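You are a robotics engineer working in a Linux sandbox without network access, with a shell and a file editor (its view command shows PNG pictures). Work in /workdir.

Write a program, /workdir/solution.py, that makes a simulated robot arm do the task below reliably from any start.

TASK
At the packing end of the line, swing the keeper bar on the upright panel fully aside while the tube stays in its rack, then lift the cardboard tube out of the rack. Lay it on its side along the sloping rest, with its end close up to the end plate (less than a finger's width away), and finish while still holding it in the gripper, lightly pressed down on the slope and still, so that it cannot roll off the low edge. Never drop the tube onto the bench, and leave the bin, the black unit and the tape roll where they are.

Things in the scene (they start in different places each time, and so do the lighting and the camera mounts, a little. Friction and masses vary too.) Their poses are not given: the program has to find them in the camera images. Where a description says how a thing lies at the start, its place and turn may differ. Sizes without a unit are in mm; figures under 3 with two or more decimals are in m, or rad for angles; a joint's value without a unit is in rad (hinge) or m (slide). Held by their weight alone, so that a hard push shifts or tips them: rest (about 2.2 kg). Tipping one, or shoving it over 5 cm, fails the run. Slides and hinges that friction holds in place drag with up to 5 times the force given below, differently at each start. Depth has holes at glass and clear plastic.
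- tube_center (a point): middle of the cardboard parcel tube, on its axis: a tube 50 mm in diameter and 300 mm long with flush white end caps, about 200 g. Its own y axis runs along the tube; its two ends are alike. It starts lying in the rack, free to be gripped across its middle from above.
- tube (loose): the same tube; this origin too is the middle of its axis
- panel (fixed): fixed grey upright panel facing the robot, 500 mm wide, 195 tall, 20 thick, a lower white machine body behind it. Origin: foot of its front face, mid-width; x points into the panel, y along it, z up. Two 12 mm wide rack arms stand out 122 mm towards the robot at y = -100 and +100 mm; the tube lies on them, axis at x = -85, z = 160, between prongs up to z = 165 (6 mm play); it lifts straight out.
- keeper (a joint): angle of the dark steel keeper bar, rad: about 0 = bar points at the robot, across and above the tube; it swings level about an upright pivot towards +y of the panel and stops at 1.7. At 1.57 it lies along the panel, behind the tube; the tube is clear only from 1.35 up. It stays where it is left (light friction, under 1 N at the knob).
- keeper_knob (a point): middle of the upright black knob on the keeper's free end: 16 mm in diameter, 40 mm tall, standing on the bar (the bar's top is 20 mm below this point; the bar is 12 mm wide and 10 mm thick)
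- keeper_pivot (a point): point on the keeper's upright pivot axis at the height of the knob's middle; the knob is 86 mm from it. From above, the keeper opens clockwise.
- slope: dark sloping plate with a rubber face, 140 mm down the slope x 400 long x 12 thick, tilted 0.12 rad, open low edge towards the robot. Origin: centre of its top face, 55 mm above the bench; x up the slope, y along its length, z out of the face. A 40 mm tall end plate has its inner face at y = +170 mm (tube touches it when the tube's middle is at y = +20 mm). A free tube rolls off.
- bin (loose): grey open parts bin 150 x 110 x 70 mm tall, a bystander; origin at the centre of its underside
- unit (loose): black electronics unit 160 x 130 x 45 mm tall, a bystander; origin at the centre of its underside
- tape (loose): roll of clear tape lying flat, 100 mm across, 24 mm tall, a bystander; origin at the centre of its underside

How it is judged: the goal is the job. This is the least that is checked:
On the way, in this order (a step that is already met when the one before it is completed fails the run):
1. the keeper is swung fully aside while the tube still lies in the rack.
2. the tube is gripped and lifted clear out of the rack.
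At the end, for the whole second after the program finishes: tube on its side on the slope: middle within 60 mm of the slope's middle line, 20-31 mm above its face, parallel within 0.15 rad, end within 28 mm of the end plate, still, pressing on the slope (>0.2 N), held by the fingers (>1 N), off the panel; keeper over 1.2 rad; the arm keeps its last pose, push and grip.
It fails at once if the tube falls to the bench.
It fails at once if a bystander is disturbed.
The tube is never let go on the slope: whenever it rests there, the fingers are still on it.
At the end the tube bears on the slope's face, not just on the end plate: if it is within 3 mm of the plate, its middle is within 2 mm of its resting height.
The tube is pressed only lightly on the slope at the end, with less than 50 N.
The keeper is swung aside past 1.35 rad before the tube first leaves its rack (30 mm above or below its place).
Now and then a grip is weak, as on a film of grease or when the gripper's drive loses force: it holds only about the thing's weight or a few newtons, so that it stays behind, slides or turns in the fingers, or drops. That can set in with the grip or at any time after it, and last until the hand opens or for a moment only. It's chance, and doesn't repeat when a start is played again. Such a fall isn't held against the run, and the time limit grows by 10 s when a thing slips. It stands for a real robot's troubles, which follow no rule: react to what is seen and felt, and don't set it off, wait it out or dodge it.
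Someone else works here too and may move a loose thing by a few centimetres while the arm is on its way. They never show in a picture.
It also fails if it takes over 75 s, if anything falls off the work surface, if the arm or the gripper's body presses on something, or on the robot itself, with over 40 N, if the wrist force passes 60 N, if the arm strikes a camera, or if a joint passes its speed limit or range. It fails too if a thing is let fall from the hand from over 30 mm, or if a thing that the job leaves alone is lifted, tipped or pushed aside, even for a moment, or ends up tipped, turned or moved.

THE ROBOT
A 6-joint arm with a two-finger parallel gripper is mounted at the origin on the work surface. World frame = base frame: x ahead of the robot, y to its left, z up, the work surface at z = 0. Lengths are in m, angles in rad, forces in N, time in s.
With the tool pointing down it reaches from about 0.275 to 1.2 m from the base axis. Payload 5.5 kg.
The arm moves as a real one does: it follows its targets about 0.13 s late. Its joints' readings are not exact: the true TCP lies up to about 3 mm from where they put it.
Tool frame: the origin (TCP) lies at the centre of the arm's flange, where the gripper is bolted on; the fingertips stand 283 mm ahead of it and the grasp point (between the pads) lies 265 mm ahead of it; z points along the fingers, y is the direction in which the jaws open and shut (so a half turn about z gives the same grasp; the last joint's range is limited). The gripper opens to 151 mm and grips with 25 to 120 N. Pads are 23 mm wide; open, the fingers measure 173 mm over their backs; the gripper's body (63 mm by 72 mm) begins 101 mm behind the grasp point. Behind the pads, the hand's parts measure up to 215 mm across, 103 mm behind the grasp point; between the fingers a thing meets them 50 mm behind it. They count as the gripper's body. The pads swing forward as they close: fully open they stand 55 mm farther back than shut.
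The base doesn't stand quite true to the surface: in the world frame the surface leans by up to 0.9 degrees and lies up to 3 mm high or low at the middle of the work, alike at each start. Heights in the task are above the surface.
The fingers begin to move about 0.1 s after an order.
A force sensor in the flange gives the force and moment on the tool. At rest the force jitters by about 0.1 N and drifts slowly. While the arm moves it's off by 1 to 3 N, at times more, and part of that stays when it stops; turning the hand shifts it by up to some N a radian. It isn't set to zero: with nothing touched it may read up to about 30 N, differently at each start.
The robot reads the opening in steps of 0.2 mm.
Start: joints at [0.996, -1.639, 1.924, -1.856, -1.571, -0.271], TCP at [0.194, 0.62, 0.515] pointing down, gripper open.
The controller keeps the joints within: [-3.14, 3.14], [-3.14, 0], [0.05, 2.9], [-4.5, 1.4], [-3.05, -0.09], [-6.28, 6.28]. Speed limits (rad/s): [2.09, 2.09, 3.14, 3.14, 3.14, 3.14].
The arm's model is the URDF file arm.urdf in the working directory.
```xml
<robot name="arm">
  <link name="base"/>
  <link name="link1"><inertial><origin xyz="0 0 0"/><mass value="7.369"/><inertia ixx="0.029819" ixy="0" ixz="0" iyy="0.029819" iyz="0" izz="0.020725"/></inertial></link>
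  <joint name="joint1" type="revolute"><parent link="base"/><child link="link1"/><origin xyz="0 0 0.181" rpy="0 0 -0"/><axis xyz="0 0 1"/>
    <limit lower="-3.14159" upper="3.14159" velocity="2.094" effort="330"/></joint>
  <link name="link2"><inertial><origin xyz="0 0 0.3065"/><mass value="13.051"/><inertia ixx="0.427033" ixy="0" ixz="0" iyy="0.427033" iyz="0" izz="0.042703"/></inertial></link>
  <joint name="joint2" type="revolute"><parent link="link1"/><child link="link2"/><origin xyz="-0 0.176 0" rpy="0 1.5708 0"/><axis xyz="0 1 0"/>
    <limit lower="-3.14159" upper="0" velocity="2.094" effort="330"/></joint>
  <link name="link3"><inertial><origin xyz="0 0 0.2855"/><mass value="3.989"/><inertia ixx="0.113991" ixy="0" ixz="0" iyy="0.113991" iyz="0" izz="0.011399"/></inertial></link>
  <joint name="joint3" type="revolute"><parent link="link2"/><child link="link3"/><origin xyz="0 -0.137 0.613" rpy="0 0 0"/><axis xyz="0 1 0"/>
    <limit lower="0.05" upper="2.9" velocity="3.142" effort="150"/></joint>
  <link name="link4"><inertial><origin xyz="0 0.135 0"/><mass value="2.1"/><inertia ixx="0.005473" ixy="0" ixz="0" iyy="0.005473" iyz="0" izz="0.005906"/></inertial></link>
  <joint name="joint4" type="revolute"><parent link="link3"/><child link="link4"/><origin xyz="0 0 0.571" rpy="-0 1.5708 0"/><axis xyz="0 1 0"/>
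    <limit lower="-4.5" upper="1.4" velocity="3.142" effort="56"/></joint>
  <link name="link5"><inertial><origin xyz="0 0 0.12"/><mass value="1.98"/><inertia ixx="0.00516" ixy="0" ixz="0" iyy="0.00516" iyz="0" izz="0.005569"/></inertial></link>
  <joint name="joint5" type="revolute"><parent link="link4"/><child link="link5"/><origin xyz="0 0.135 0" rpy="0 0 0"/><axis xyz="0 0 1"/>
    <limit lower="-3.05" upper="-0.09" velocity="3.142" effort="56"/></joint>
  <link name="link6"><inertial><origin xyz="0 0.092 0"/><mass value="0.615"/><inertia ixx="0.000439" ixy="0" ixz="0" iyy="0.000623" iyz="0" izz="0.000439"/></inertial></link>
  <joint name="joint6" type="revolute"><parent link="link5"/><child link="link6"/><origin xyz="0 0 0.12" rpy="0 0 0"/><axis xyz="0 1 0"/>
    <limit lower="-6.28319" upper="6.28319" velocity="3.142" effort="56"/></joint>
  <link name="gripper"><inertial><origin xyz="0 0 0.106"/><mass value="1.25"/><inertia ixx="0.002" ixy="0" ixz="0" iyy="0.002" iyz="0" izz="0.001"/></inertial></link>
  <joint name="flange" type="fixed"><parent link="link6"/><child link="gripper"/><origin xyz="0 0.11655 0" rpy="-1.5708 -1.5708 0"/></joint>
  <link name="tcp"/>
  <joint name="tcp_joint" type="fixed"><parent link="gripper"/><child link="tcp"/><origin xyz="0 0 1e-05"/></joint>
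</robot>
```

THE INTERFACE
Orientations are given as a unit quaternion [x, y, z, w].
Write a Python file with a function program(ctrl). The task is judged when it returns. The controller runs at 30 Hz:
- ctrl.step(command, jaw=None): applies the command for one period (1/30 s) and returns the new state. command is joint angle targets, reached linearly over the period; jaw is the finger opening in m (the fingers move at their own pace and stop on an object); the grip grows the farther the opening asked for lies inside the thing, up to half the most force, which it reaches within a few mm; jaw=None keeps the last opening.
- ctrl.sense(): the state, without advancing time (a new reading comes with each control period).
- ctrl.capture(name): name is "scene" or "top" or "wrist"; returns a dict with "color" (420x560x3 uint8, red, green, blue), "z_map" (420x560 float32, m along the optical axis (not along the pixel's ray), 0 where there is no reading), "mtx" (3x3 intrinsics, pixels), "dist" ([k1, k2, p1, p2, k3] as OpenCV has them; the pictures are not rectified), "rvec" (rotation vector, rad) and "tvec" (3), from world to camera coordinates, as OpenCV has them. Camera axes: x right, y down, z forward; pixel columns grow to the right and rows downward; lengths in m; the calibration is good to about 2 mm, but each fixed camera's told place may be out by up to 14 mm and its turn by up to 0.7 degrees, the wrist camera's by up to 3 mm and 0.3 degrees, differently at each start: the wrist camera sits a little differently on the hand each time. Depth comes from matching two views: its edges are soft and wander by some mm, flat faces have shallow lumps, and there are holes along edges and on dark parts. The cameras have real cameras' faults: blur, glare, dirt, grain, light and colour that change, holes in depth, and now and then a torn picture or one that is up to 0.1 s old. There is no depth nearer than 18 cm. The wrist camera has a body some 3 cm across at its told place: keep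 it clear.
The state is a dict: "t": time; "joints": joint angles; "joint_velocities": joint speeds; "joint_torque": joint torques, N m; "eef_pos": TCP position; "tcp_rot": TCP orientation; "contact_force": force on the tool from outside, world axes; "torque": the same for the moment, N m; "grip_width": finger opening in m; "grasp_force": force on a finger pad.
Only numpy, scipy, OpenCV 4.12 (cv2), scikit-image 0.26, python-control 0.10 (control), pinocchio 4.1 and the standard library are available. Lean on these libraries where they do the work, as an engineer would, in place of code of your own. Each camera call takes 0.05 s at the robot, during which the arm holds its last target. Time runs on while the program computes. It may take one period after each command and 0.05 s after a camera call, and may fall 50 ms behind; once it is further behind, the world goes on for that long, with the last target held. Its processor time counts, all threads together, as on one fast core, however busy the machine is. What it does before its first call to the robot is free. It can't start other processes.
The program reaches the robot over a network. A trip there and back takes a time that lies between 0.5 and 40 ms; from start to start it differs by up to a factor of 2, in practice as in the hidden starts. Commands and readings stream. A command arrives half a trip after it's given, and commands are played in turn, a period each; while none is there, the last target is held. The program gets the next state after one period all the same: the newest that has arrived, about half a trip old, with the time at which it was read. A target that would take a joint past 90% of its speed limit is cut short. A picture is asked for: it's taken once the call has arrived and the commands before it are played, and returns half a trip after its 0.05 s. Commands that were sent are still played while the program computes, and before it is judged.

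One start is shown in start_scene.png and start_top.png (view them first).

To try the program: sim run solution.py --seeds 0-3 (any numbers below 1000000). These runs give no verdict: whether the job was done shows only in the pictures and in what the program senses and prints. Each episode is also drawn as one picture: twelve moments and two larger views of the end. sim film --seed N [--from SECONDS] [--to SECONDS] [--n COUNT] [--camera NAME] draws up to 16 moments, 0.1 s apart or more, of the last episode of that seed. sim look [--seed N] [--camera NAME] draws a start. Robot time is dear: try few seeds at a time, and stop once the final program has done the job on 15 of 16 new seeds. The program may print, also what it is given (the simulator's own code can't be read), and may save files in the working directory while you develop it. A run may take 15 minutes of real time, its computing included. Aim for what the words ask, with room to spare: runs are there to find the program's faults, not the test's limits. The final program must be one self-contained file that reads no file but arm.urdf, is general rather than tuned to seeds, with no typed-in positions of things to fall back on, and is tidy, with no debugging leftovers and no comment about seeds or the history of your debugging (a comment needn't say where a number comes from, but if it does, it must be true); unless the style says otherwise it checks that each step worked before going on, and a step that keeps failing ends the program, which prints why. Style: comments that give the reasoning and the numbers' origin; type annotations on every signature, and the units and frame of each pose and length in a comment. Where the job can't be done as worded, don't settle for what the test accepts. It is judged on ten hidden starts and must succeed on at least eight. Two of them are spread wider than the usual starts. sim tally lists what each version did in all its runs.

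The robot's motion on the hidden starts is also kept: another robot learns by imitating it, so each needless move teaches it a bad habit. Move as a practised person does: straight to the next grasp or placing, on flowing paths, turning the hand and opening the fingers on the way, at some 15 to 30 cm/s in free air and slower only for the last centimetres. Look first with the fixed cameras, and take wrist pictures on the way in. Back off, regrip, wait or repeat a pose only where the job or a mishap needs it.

View /workdir/start_scene.png

View /workdir/start_top.png

```bash
cd /workdir; ls -la; cat arm.urdf | head -50; sim --help; nproc; which python python3; python3 -c "import matplotlib; print(matplotlib.__version__)"
```

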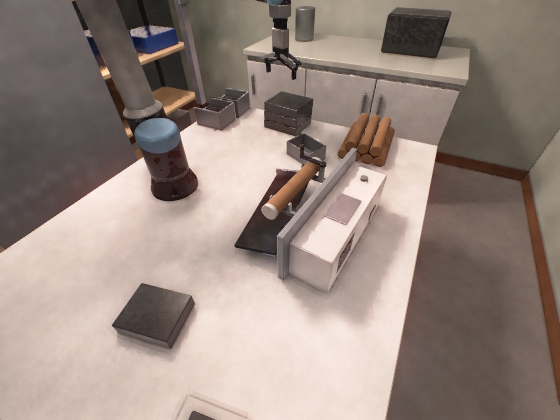

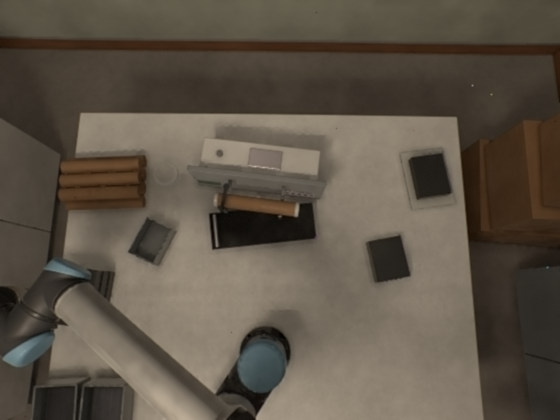

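```text
total 524
drwxr-xr-x  3 agent agent   4096 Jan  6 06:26 .
drwxr-xr-x 23 root  root    4096 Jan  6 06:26 ..
-rw-r--r--  1 agent agent   2861 Jan  1  1970 arm.urdf
drwxr-xr-x  2 agent agent   4096 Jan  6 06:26 pics
-rw-r--r--  1 agent agent 299166 Jan  1  1970 start_scene.png
-rw-r--r--  1 agent agent 214393 Jan  1  1970 start_top.png
<robot name="arm">
  <link name="base"/>
  <link name="link1"><inertial><origin xyz="0 0 0"/><mass value="7.369"/><inertia ixx="0.029819" ixy="0" ixz="0" iyy="0.029819" iyz="0" izz="0.020725"/></inertial></link>
  <joint name="joint1" type="revolute"><parent link="base"/><child link="link1"/><origin xyz="0 0 0.181" rpy="0 0 -0"/><axis xyz="0 0 1"/>
    <limit lower="-3.14159" upper="3.14159" velocity="2.094" effort="330"/></joint>
  <link name="link2"><inertial><origin xyz="0 0 0.3065"/><mass value="13.051"/><inertia ixx="0.427033" ixy="0" ixz="0" iyy="0.427033" iyz="0" izz="0.042703"/></inertial></link>
  <joint name="joint2" type="revolute"><parent link="link1"/><child link="link2"/><origin xyz="-0 0.176 0" rpy="0 1.5708 0"/><axis xyz="0 1 0"/>
    <limit lower="-3.14159" upper="0" velocity="2.094" effort="330"/></joint>
  <link name="link3"><inertial><origin xyz="0 0 0.2855"/><mass value="3.989"/><inertia ixx="0.113991" ixy="0" ixz="0" iyy="0.113991" iyz="0" izz="0.011399"/></inertial></link>
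  <joint name="joint3" type="revolute"><parent link="link2"/><child link="link3"/><origin xyz="0 -0.137 0.613" rpy="0 0 0"/><axis xyz="0 1 0"/>
    <limit lower="0.05" upper="2.9" velocity="3.142" effort="150"/></joint>
  <link name="link4"><inertial><origin xyz="0 0.135 0"/><mass value="2.1"/><inertia ixx="0.005473" ixy="0" ixz="0" iyy="0.005473" iyz="0" izz="0.005906"/></inertial></link>
  <joint name="joint4" type="revolute"><parent link="link3"/><child link="link4"/><origin xyz="0 0 0.571" rpy="-0 1.5708 0"/><axis xyz="0 1 0"/>
    <limit lower="-4.5" upper="1.4" velocity="3.142" effort="56"/></joint>
  <link name="link5"><inertial><origin xyz="0 0 0.12"/><mass value="1.98"/><inertia ixx="0.00516" ixy="0" ixz="0" iyy="0.00516" iyz="0" izz="0.005569"/></inertial></link>
  <joint name="joint5" type="revolute"><parent link="link4"/><child link="link5"/><origin xyz="0 0.135 0" rpy="0 0 0"/><axis xyz="0 0 1"/>
    <limit lower="-3.05" upper="-0.09" velocity="3.142" effort="56"/></joint>
  <link name="link6"><inertial><origin xyz="0 0.092 0"/><mass value="0.615"/><inertia ixx="0.000439" ixy="0" ixz="0" iyy="0.000623" iyz="0" izz="0.000439"/></inertial></link>
  <joint name="joint6" type="revolute"><parent link="link5"/><child link="link6"/><origin xyz="0 0 0.12" rpy="0 0 0"/><axis xyz="0 1 0"/>
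    <limit lower="-6.28319" upper="6.28319" velocity="3.142" effort="56"/></joint>
  <link name="gripper"><inertial><origin xyz="0 0 0.106"/><mass value="1.25"/><inertia ixx="0.002" ixy="0" ixz="0" iyy="0.002" iyz="0" izz="0.001"/></inertial></link>
  <joint name="flange" type="fixed"><parent link="link6"/><child link="gripper"/><origin xyz="0 0.11655 0" rpy="-1.5708 -1.5708 0"/></joint>
  <link name="tcp"/>
  <joint name="tcp_joint" type="fixed"><parent link="gripper"/><child link="tcp"/><origin xyz="0 0 1e-05"/></joint>
</robot>usage: sim [-h] {run,look,film,tally} ...

positional arguments:
  {run,look,film,tally}

options:
  -h, --help            show this help message and exit
4
/bin/python
/bin/python3
3.11.2
```

```bash
cd /workdir; for c in run look film tally; do sim $c --help; done; python3 -c "import matplotlib, cv2, pinocchio; print(matplotlib.__version__, cv2.__version__)"; ls pics; lscpu | grep 'Model name'
```

```text
usage: sim run [-h] [--seeds SEEDS] [--film] program

positional arguments:
  program

options:
  -h, --help     show this help message and exit
  --seeds SEEDS
  --film
usage: sim look [-h] [--seed SEED] [--camera CAMERA]

options:
  -h, --help       show this help message and exit
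  --seed SEED
  --camera CAMERA
usage: sim film [-h] [--seed SEED] [--from START] [--to STOP] [--n N]
                [--camera CAMERA]

options:
  -h, --help       show this help message and exit
  --seed SEED
  --from START
  --to STOP
  --n N
  --camera CAMERA
usage: sim tally [-h] [program]

positional arguments:
  program

options:
  -h, --help  show this help message and exit
3.11.2 4.12.0
bash: lscpu: command not found
```

```bash
cd /workdir; mkdir -p dev data; cat > dev/collect.py <<'E'
import numpy as np, pickle, os, time
def program(ctrl):
    s=ctrl.sense(); print(s)
    d={'s':s}
    for n in ('top','scene','wrist'):
        d[n]=ctrl.capture(n); print(n,ctrl.sense()['t'],d[n]['mtx'].round(1).tolist(),d[n]['dist'],d[n]['rvec'],d[n]['tvec'], d[n].keys())
    d['top2']=ctrl.capture('top');d['scene2']=ctrl.capture('scene')
    k=len([f for f in os.listdir('/workdir/data') if f.startswith('s')])
    pickle.dump(d,open(f'/workdir/data/s{time.time():.3f}.pkl','wb'))
E
sim run dev/collect.py --seeds 0-5; ls data pics
```

```text
seed 0: ran (1.56 s)
  peaks (forces smoothed over 0.04 s; joint_speed as a share of its limit): {'wrist_N': 0.03, 'joint_speed': 0.0}
  printed:
    {'t': 0.0, 'joints': array([ 0.99596953, -1.63871684,  1.92425813, -1.85628859, -1.57080034,
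           -0.27107918]), 'joint_velocities': array([ 2.81171268e-04, -1.12264418e-04, -5.90408859e-04, -3.01608344e-04,
           -6.40508273e-05, -3.62659458e-04]), 'joint_torque': array([-2.49302141e-01, -4.06172406e+01, -4.71498653e+01, -4.51956278e+00,
           -3.29177288e-02,  6.31850560e-03]), 'eef_pos': array([0.19446138, 0.62022236, 0.51518122]), 'tcp_rot': array([ 8.05946140e-01,  5.91988867e-01, -2.22105719e-05,  1.05664544e-05]), 'contact_force': array([ 2.40756166,  4.21266437, -7.02976051]), 'torque': array([ 0.10865177, -0.14080572, -0.04609517]), 'grasp_force': 0.0, 'grip_width': 0.150752}
    top 0.05 [[384.6, 0.0, 279.5], [0.0, 384.6, 209.5], [0.0, 0.0, 1.0]] [-0.05  0.06  0.    0.    0.  ] [ 2.08531025 -2.14798557  0.19973931] [-0.04618882  0.5493024   1.41590276] dict_keys(['color', 'z_map', 'mtx', 'dist', 'rvec', 'tvec'])
    scene 0.1083 [[287.0, 0.0, 279.5], [0.0, 287.0, 209.5], [0.0, 0.0, 1.0]] [-0.0058  0.0002  0.      0.      0.    ] [ 2.26561181  0.53931689 -0.24000614] [-0.43485018 -0.07679316  1.22579882] dict_keys(['color', 'z_map', 'mtx', 'dist', 'rvec', 'tvec'])
    wrist 0.1583 [[203.4, 0.0, 287.7], [0.0, 203.3, 213.6], [0.0, 0.0, 1.0]] [0. 0. 0. 0. 0.] [-2.80087239  0.42917223  0.06695056] [0.02253742 0.55779886 0.6560024 ] dict_keys(['color', 'z_map', 'mtx', 'dist', 'rvec', 'tvec'])
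seed 1: ran (1.56 s)
  peaks (forces smoothed over 0.04 s; joint_speed as a share of its limit): {'wrist_N': 0.03, 'joint_speed': 0.0}
  printed:
    {'t': 0.0, 'joints': array([ 0.99600643, -1.63868302,  1.92420668, -1.85632532, -1.57078991,
           -0.27098158]), 'joint_velocities': array([-1.55136448e-04,  1.95302093e-04, -4.97351945e-04, -6.52770998e-05,
            1.15005736e-03,  1.87860684e-04]), 'joint_torque': array([-2.45864551e-01, -4.06380277e+01, -4.71420195e+01, -4.51720861e+00,
           -1.54005365e-02,  1.47396603e-02]), 'eef_pos': array([0.19445371, 0.62025525, 0.51519882]), 'tcp_rot': array([ 8.05964106e-01,  5.91964407e-01,  1.35996182e-06, -3.94526043e-06]), 'contact_force': array([ 0.51277277, -4.3117093 , -1.82069584]), 'torque': array([-0.03774136,  0.02061194, -0.04249557]), 'grasp_force': 0.0, 'grip_width': 0.150752}
    top 0.05 [[384.6, 0.0, 279.5], [0.0, 384.6, 209.5], [0.0, 0.0, 1.0]] [-0.05  0.06  0.    0.    0.  ] [ 2.06625526 -2.14922075  0.195076  ] [-0.01353076  0.53525678  1.43232458] dict_keys(['color', 'z_map', 'mtx', 'dist', 'rvec', 'tvec'])
    scene 0.1083 [[287.0, 0.0, 279.5], [0.0, 287.0, 209.5], [0.0, 0.0, 1.0]] [-0.0058  0.0002  0.      0.      0.    ] [ 2.22066814  0.52725899 -0.23535269] [-0.44487642 -0.07088509  1.20830073] dict_keys(['color', 'z_map', 'mtx', 'dist', 'rvec', 'tvec'])
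    wrist 0.1583 [[203.4, 0.0, 287.7], [0.0, 203.3, 213.6], [0.0, 0.0, 1.0]] [0. 0. 0. 0. 0.] [-2.80087239  0.42917223  0.06695056] [0.02254129 0.55779899 0.65600348] dict_keys(['color', 'z_map', 'mtx', 'dist', 'rvec', 'tvec'])
seed 2: ran (1.56 s)
  peaks (forces smoothed over 0.04 s; joint_speed as a share of its limit): {'wrist_N': 0.03, 'joint_speed': 0.0}
  printed:
    {'t': 0.0, 'joints': array([ 0.99605609, -1.63868176,  1.92423041, -1.85629203, -1.57083006,
           -0.27095198]), 'joint_velocities': array([-0.00023382, -0.00019862,  0.00044265,  0.00018863,  0.00084434,
           -0.00082659]), 'joint_torque': array([-2.49245194e-01, -4.06520010e+01, -4.71504848e+01, -4.51987879e+00,
           -3.14793323e-02, -1.14411741e-02]), 'eef_pos': array([0.19442137, 0.62025394, 0.51517818]), 'tcp_rot': array([ 8.05958167e-01,  5.91972492e-01, -1.87674966e-05,  2.51566265e-05]), 'contact_force': array([-0.18371445, -1.39994992, -6.11143178]), 'torque': array([ 0.04612658,  0.08682317, -0.01983388]), 'grasp_force': 0.0, 'grip_width': 0.150752}
    top 0.05 [[384.6, 0.0, 279.5], [0.0, 384.6, 209.5], [0.0, 0.0, 1.0]] [-0.05  0.06  0.    0.    0.  ] [ 2.01869589 -2.21052987  0.21838931] [-0.00884496  0.55854855  1.44125836] dict_keys(['color', 'z_map', 'mtx', 'dist', 'rvec', 'tvec'])
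    scene 0.1 [[287.0, 0.0, 279.5], [0.0, 287.0, 209.5], [0.0, 0.0, 1.0]] [-0.0058  0.0002  0.      0.      0.    ] [ 2.27050049  0.54106502 -0.26006772] [-0.43743385 -0.09146684  1.21453278] dict_keys(['color', 'z_map', 'mtx', 'dist', 'rvec', 'tvec'])
    wrist 0.1583 [[203.4, 0.0, 287.7], [0.0, 203.3, 213.6], [0.0, 0.0, 1.0]] [0. 0. 0. 0. 0.] [-2.80087223  0.42917218  0.06695051] [0.02254418 0.55779531 0.65600464] dict_keys(['color', 'z_map', 'mtx', 'dist', 'rvec', 'tvec'])
seed 3: ran (1.56 s)
  peaks (forces smoothed over 0.04 s; joint_speed as a share of its limit): {'wrist_N': 0.03, 'joint_speed': 0.0}
  printed:
    {'t': 0.0, 'joints': array([ 0.99602031, -1.6386884 ,  1.92419356, -1.85629623, -1.57074025,
           -0.27100102]), 'joint_velocities': array([-0.00033772,  0.00039932,  0.00011048,  0.00031422,  0.00033739,
           -0.00067842]), 'joint_torque': array([-2.62512891e-01, -4.06754775e+01, -4.71540561e+01, -4.50209427e+00,
           -2.39988864e-02, -2.29563912e-03]), 'eef_pos': array([0.1944394 , 0.6202598 , 0.51520746]), 'tcp_rot': array([ 8.05954244e-01,  5.91977834e-01, -1.23987012e-05, -2.52829091e-05]), 'contact_force': array([2.07828826, 0.19118504, 0.58383489]), 'torque': array([-0.00131775, -0.02769374, -0.00812716]), 'grasp_force': 0.0, 'grip_width': 0.150752}
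    top 0.05 [[384.6, 0.0, 279.5], [0.0, 384.6, 209.5], [0.0, 0.0, 1.0]] [-0.05  0.06  0.    0.    0.  ] [ 2.15214472 -2.1034744   0.17555124] [-0.05421     0.52352398  1.45509069] dict_keys(['color', 'z_map', 'mtx', 'dist', 'rvec', 'tvec'])
    scene 0.1083 [[287.0, 0.0, 279.5], [0.0, 287.0, 209.5], [0.0, 0.0, 1.0]] [-0.0058  0.0002  0.      0.      0.    ] [ 2.2672826   0.55549548 -0.24937475] [-0.43502218 -0.10679528  1.22373328] dict_keys(['color', 'z_map', 'mtx', 'dist', 'rvec', 'tvec'])
    wrist 0.1583 [[203.4, 0.0, 287.7], [0.0, 203.3, 213.6], [0.0, 0.0, 1.0]] [0. 0. 0. 0. 0.] [-2.80087239  0.42917223  0.06695056] [0.02253927 0.55779877 0.65600292] dict_keys(['color', 'z_map', 'mtx', 'dist', 'rvec', 'tvec'])
seed 4: ran (1.56 s)
  peaks (forces smoothed over 0.04 s; joint_speed as a share of its limit): {'wrist_N': 0.03, 'joint_speed': 0.0}
  printed:
    {'t': 0.0, 'joints': array([ 0.99601512, -1.63868147,  1.92421999, -1.85626664, -1.57078222,
           -0.27100354]), 'joint_velocities': array([-0.00010329,  0.00023349, -0.00013803, -0.00032065,  0.00017083,
           -0.00021258]), 'joint_torque': array([-2.52009746e-01, -4.06643005e+01, -4.71541271e+01, -4.51359244e+00,
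           -4.56560830e-02, -8.69699097e-03]), 'eef_pos': array([0.19444212, 0.62024902, 0.51518191]), 'tcp_rot': array([ 8.05955033e-01,  5.91976759e-01, -3.43871485e-05,  5.49655057e-06]), 'contact_force': array([-5.39868677, -0.633055  , -1.52868286]), 'torque': array([-0.00092781,  0.16713036, -0.04966282]), 'grasp_force': 0.0, 'grip_width': 0.150752}
    top 0.05 [[384.6, 0.0, 279.5], [0.0, 384.6, 209.5], [0.0, 0.0, 1.0]] [-0.05  0.06  0.    0.    0.  ] [ 2.18453994 -2.03244821  0.20180541] [-0.07843374  0.53303604  1.43189884] dict_keys(['color', 'z_map', 'mtx', 'dist', 'rvec', 'tvec'])
    scene 0.1 [[287.0, 0.0, 279.5], [0.0, 287.0, 209.5], [0.0, 0.0, 1.0]] [-0.0058  0.0002  0.      0.      0.    ] [ 2.23865381  0.56508684 -0.27587698] [-0.41775066 -0.05592096  1.22316106] dict_keys(['color', 'z_map', 'mtx', 'dist', 'rvec', 'tvec'])
    wrist 0.1583 [[203.4, 0.0, 287.7], [0.0, 203.3, 213.6], [0.0, 0.0, 1.0]] [0. 0. 0. 0. 0.] [-2.80087223  0.42917218  0.06695051] [0.02254198 0.55779964 0.65600377] dict_keys(['color', 'z_map', 'mtx', 'dist', 'rvec', 'tvec'])
seed 5: ran (1.56 s)
  peaks (forces smoothed over 0.04 s; joint_speed as a share of its limit): {'wrist_N': 0.03, 'joint_speed': 0.0}
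  printed:
    {'t': 0.0, 'joints': array([ 0.99602309, -1.6387206 ,  1.9242104 , -1.8563525 , -1.57077521,
           -0.2710499 ]), 'joint_velocities': array([ 0.00013711,  0.00074996, -0.00026617, -0.00060215,  0.00065649,
           -0.00037258]), 'joint_torque': array([-2.50441743e-01, -4.06933541e+01, -4.71700048e+01, -4.50628606e+00,
           -4.99107109e-02,  7.35779654e-03]), 'eef_pos': array([0.19443627, 0.62025068, 0.51522313]), 'tcp_rot': array([ 8.05938953e-01,  5.91998651e-01,  2.72835765e-05, -2.16406238e-05]), 'contact_force': array([ 0.79149673, -4.89217205, -1.01894155]), 'torque': array([-0.29810102, -0.09205349,  0.19853485]), 'grasp_force': 0.0, 'grip_width': 0.150752}
    top 0.05 [[384.6, 0.0, 279.5], [0.0, 384.6, 209.5], [0.0, 0.0, 1.0]] [-0.05  0.06  0.    0.    0.  ] [ 2.10233676 -2.14614314  0.21513711] [-0.04944158  0.53457189  1.42322056] dict_keys(['color', 'z_map', 'mtx', 'dist', 'rvec', 'tvec'])
    scene 0.1083 [[287.0, 0.0, 279.5], [0.0, 287.0, 209.5], [0.0, 0.0, 1.0]] [-0.0058  0.0002  0.      0.      0.    ] [ 2.25117036  0.53963951 -0.22867057] [-0.45125644 -0.08485627  1.21888808] dict_keys(['color', 'z_map', 'mtx', 'dist', 'rvec', 'tvec'])
    wrist 0.1583 [[203.4, 0.0, 287.7], [0.0, 203.3, 213.6], [0.0, 0.0, 1.0]] [0. 0. 0. 0. 0.] [-2.80087239  0.42917223  0.06695056] [0.02254168 0.55779547 0.65600379] dict_keys(['color', 'z_map', 'mtx', 'dist', 'rvec', 'tvec'])
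6 run
data:
s1799216848.621.pkl
s1799216848.742.pkl
s1799216848.929.pkl
s1799216849.127.pkl
s1799216854.183.pkl
s1799216854.296.pkl

pics:
```

```bash
cd /workdir; cat > dev/common.py <<'E'
import numpy as np, cv2, pickle, glob
def cloud(im):
    h,w=im['z_map'].shape
    u,v=np.meshgrid(np.arange(w),np.arange(h))
    n=cv2.undistortPoints(np.stack([u,v],-1).reshape(-1,1,2).astype(np.float64),im['mtx'],im['dist']).reshape(h,w,2)
    z=im['z_map'];P=np.dstack([n*z[...,None],z])
    R=cv2.Rodrigues(np.array(im['rvec']))[0]
    return (P-im['tvec'])@R, z>0
def campos(im):
    R=cv2.Rodrigues(np.array(im['rvec']))[0]; return -R.T@im['tvec'],R.T
E
cat > dev/v1.py <<'E'
from common import *
import matplotlib; matplotlib.use('Agg'); import matplotlib.pyplot as plt
fs=sorted(glob.glob('../data/s*.pkl'))
fig,ax=plt.subplots(6,4,figsize=(20,24))
for i,f in enumerate(fs):
    d=pickle.load(open(f,'rb'))
    print([campos(d[n])[0].round(3) for n in ('top','scene','wrist')])
    for j,n in enumerate(('top','scene')):
        P,ok=cloud(d[n]); z=np.where(ok,P[...,2],np.nan)
        sl=(slice(80,330),slice(110,420)) if j==0 else (slice(90,340),slice(170,460))
        ax[i,2*j].imshow(d[n]['color'][sl]); ax[i,2*j+1].imshow(z[sl],vmin=-.02,vmax=.26,cmap='turbo')
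plt.tight_layout();plt.savefig('../v.png',dpi=85)
from scipy.spatial.transform import Rotation as Ro
p,R=campos(d['wrist']);Rt=Ro.from_quat(d['s']['tcp_rot']).as_matrix()
print(Rt.T@(p-d['s']['eef_pos']),Rt.T@R)
cv2.imwrite('../w.png',cv2.resize(d['wrist']['color'][...,::-1],None,fx=2,fy=2))
E
cd dev; python3 v1.py
```

View /workdir/v.png

View /workdir/w.png

```text
[array([ 0.237, -0.053,  1.51 ]), array([ 0.826, -0.671,  0.728]), array([0.197, 0.705, 0.454])]
[array([ 0.268, -0.057,  1.523]), array([ 0.839, -0.653,  0.754]), array([0.197, 0.705, 0.454])]
[array([ 0.256, -0.04 ,  1.524]), array([ 0.837, -0.64 ,  0.752]), array([0.197, 0.705, 0.454])]
[array([ 0.264, -0.067,  1.495]), array([ 0.82 , -0.652,  0.774]), array([0.197, 0.705, 0.454])]
[array([ 0.24 , -0.068,  1.509]), array([ 0.835, -0.631,  0.76 ]), array([0.197, 0.705, 0.454])]
[array([ 0.251, -0.044,  1.5  ]), array([ 0.83 , -0.659,  0.757]), array([0.197, 0.705, 0.454])]
[ 0.08169143 -0.02242268  0.06126117] [[-3.35917524e-04 -9.52060900e-01 -3.05908367e-01]
 [ 9.99999923e-01 -3.82417670e-04  9.20779431e-05]
 [-2.04648575e-04 -3.05908313e-01  9.52060955e-01]]
```

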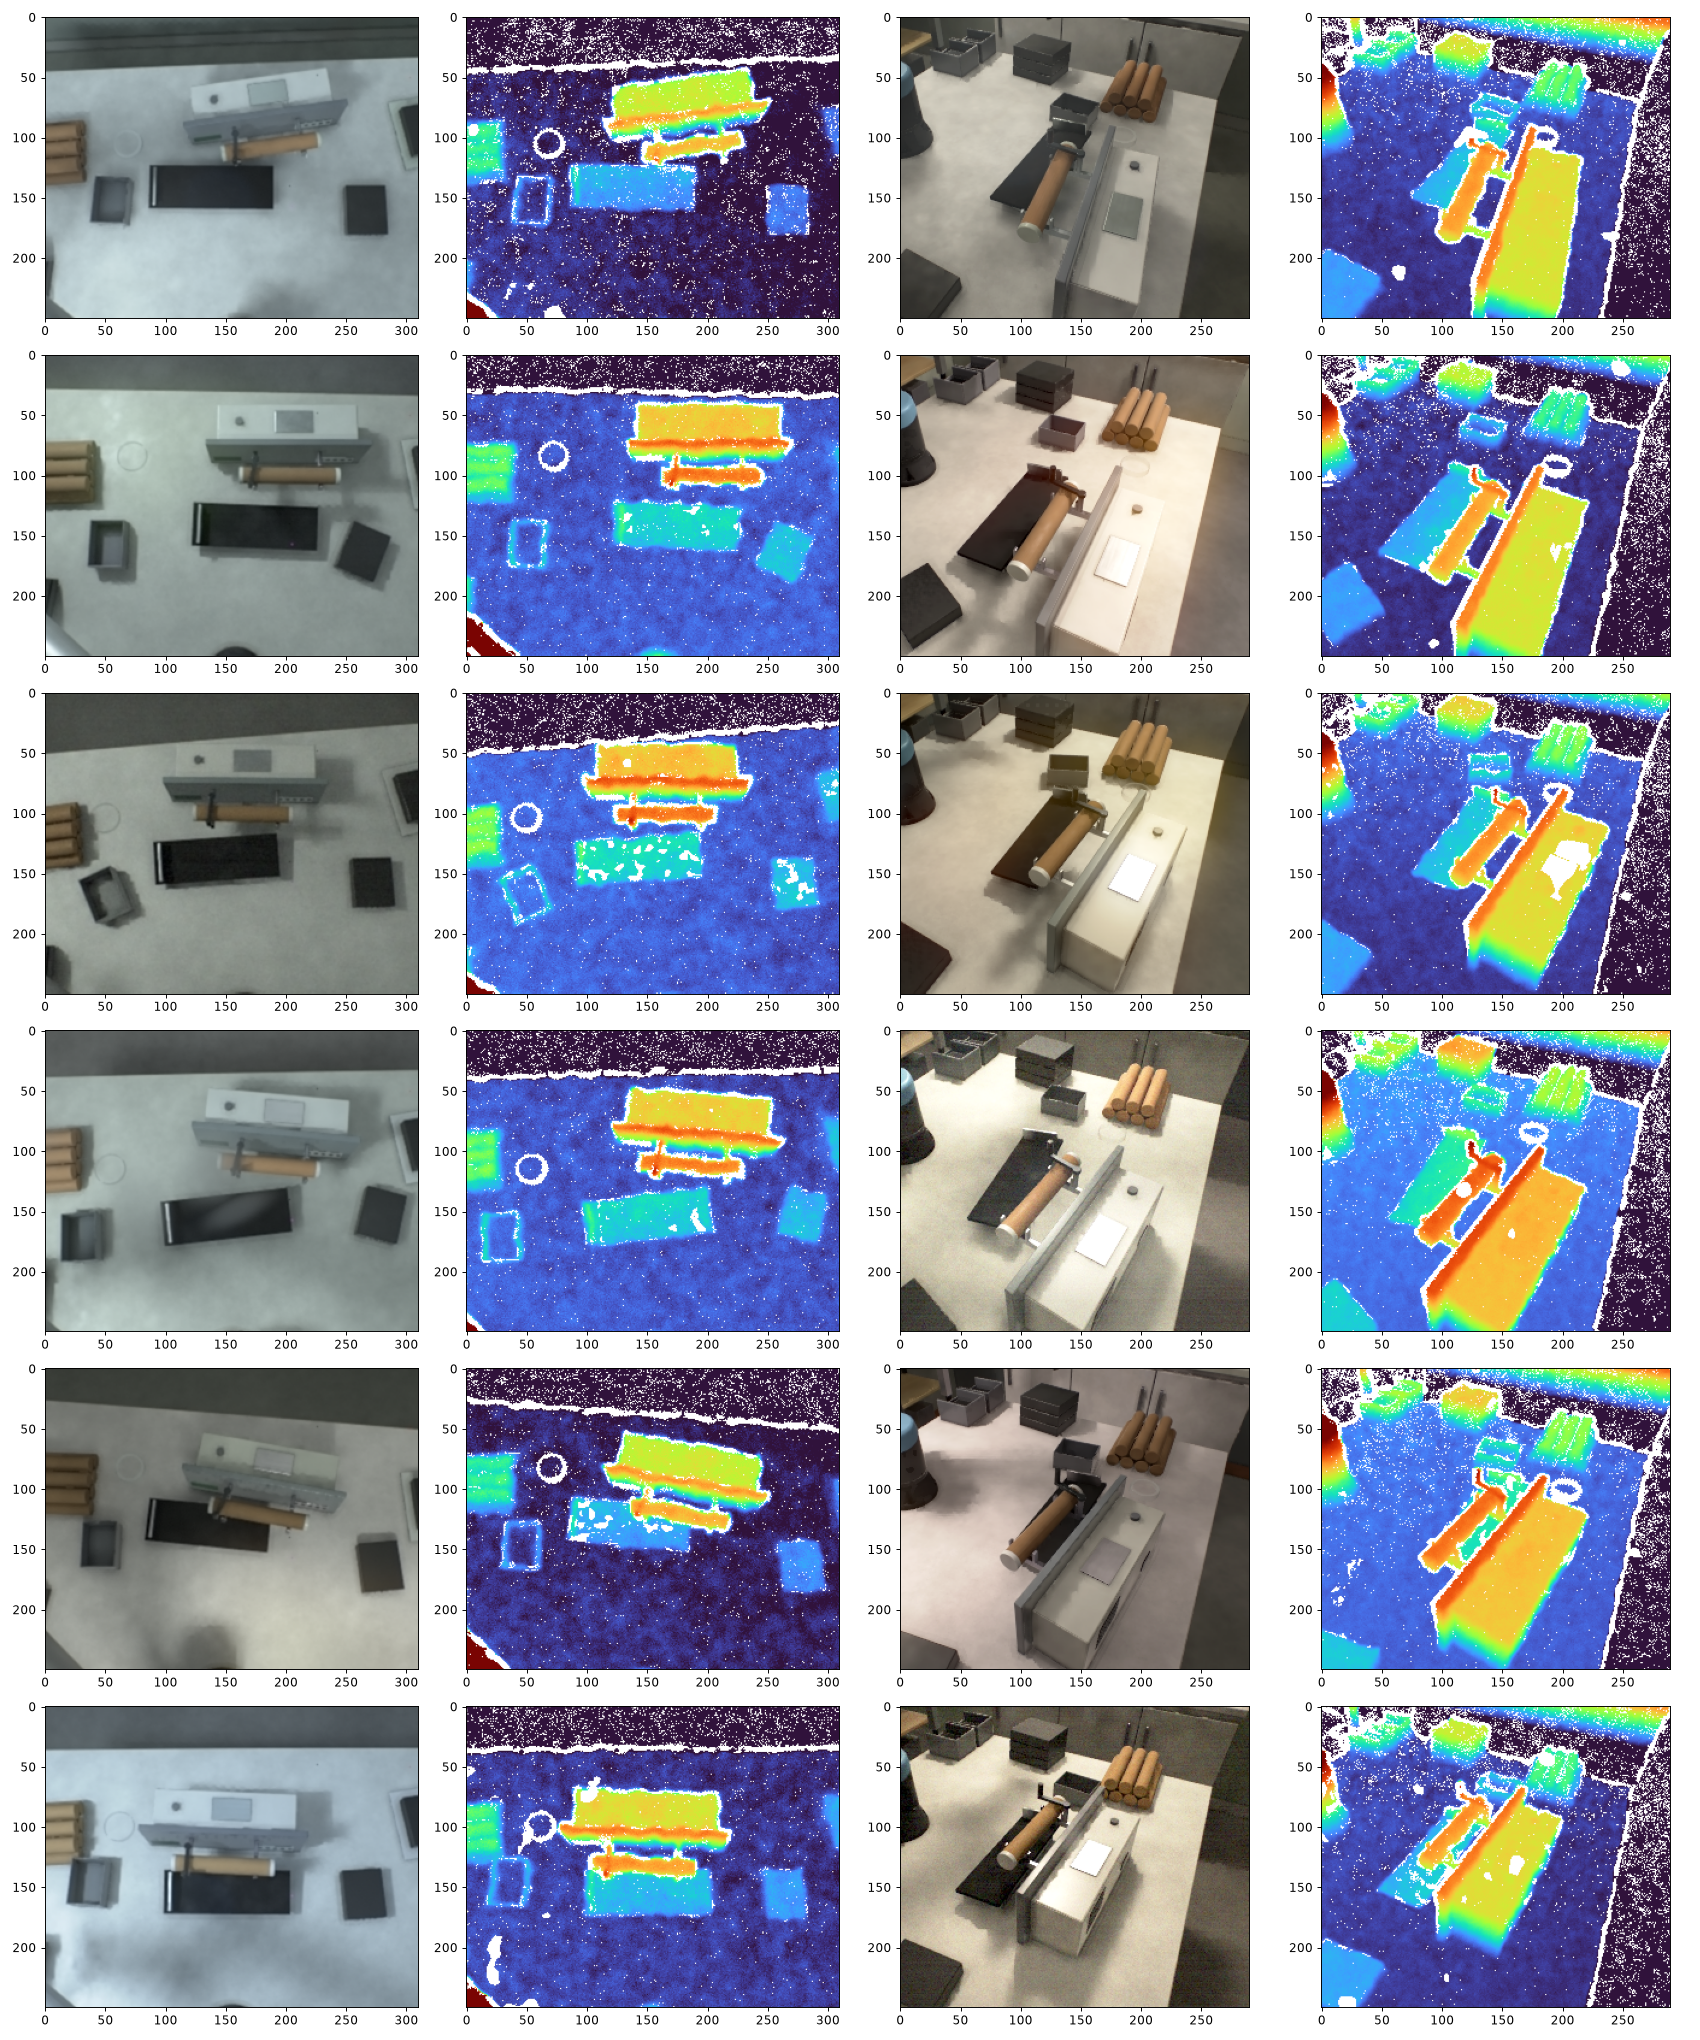

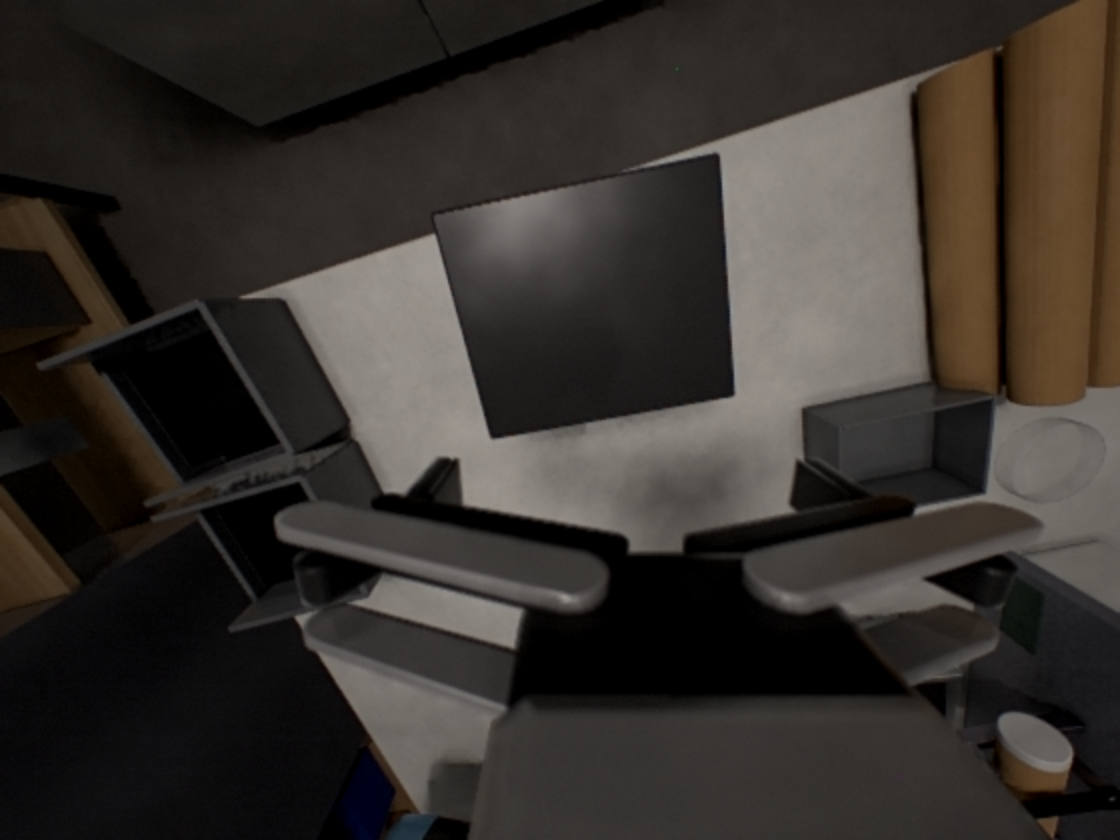

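```bash
cd /workdir/dev; cat > v2.py <<'E'
from common import *
import matplotlib; matplotlib.use('Agg'); import matplotlib.pyplot as plt
fs=sorted(glob.glob('../data/s*.pkl'))
fig,ax=plt.subplots(3,4,figsize=(20,18));ax=ax.ravel()
for i,f in enumerate(fs):
    d=pickle.load(open(f,'rb'))
    for j,n in enumerate(('top','scene')):
        P,ok=cloud(d[n]); P=P[ok]
        P=P[(P[:,0]>.2)&(P[:,0]<1.1)&(abs(P[:,1])<.6)]
        Q=P[abs(P[:,2])<.05]; m=abs(Q[:,2]-np.median(Q[:,2]))<.015
        for k in range(4):
            A=np.c_[Q[:,:2]-[.6,0],np.ones(len(Q))];c=np.linalg.lstsq(A[m],Q[m,2],rcond=None)[0];r=Q[:,2]-A@c;m=abs(r)<.008
        print(n,c.round(4),r[m].std().round(4))
        z=P[:,2]-(P[:,:2]-[.6,0])@c[:2]-c[2];o=np.argsort(z)
        ax[2*i+j].scatter(P[o,0],P[o,1],c=z[o],s=5,vmin=0,vmax=.25,cmap='turbo');ax[2*i+j].set_aspect(1);ax[2*i+j].set_xlim(.3,1);ax[2*i+j].set_ylim(-.45,.45)
plt.tight_layout();plt.savefig('../v.png',dpi=85)
E
python3 v2.py
```

View /workdir/v.png

```text
top [-0.0095  0.0165 -0.0166] 0.004
scene [-0.0031  0.0127 -0.0027] 0.0025
top [-0.0077 -0.0031  0.0083] 0.0039
scene [-0.003   0.0023 -0.0068] 0.0026
top [0.0005 0.0085 0.0119] 0.0039
scene [-0.0059  0.0172  0.0014] 0.0026
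top [-0.0086  0.0087  0.0061] 0.0039
scene [-0.0135  0.0143  0.0207] 0.0026
top [-0.0085  0.0072 -0.013 ] 0.004
scene [-0.012   0.007   0.0139] 0.0025
top [-0.0069  0.0075 -0.0039] 0.0039
scene [-0.011   0.0012 -0.004 ] 0.0025
```

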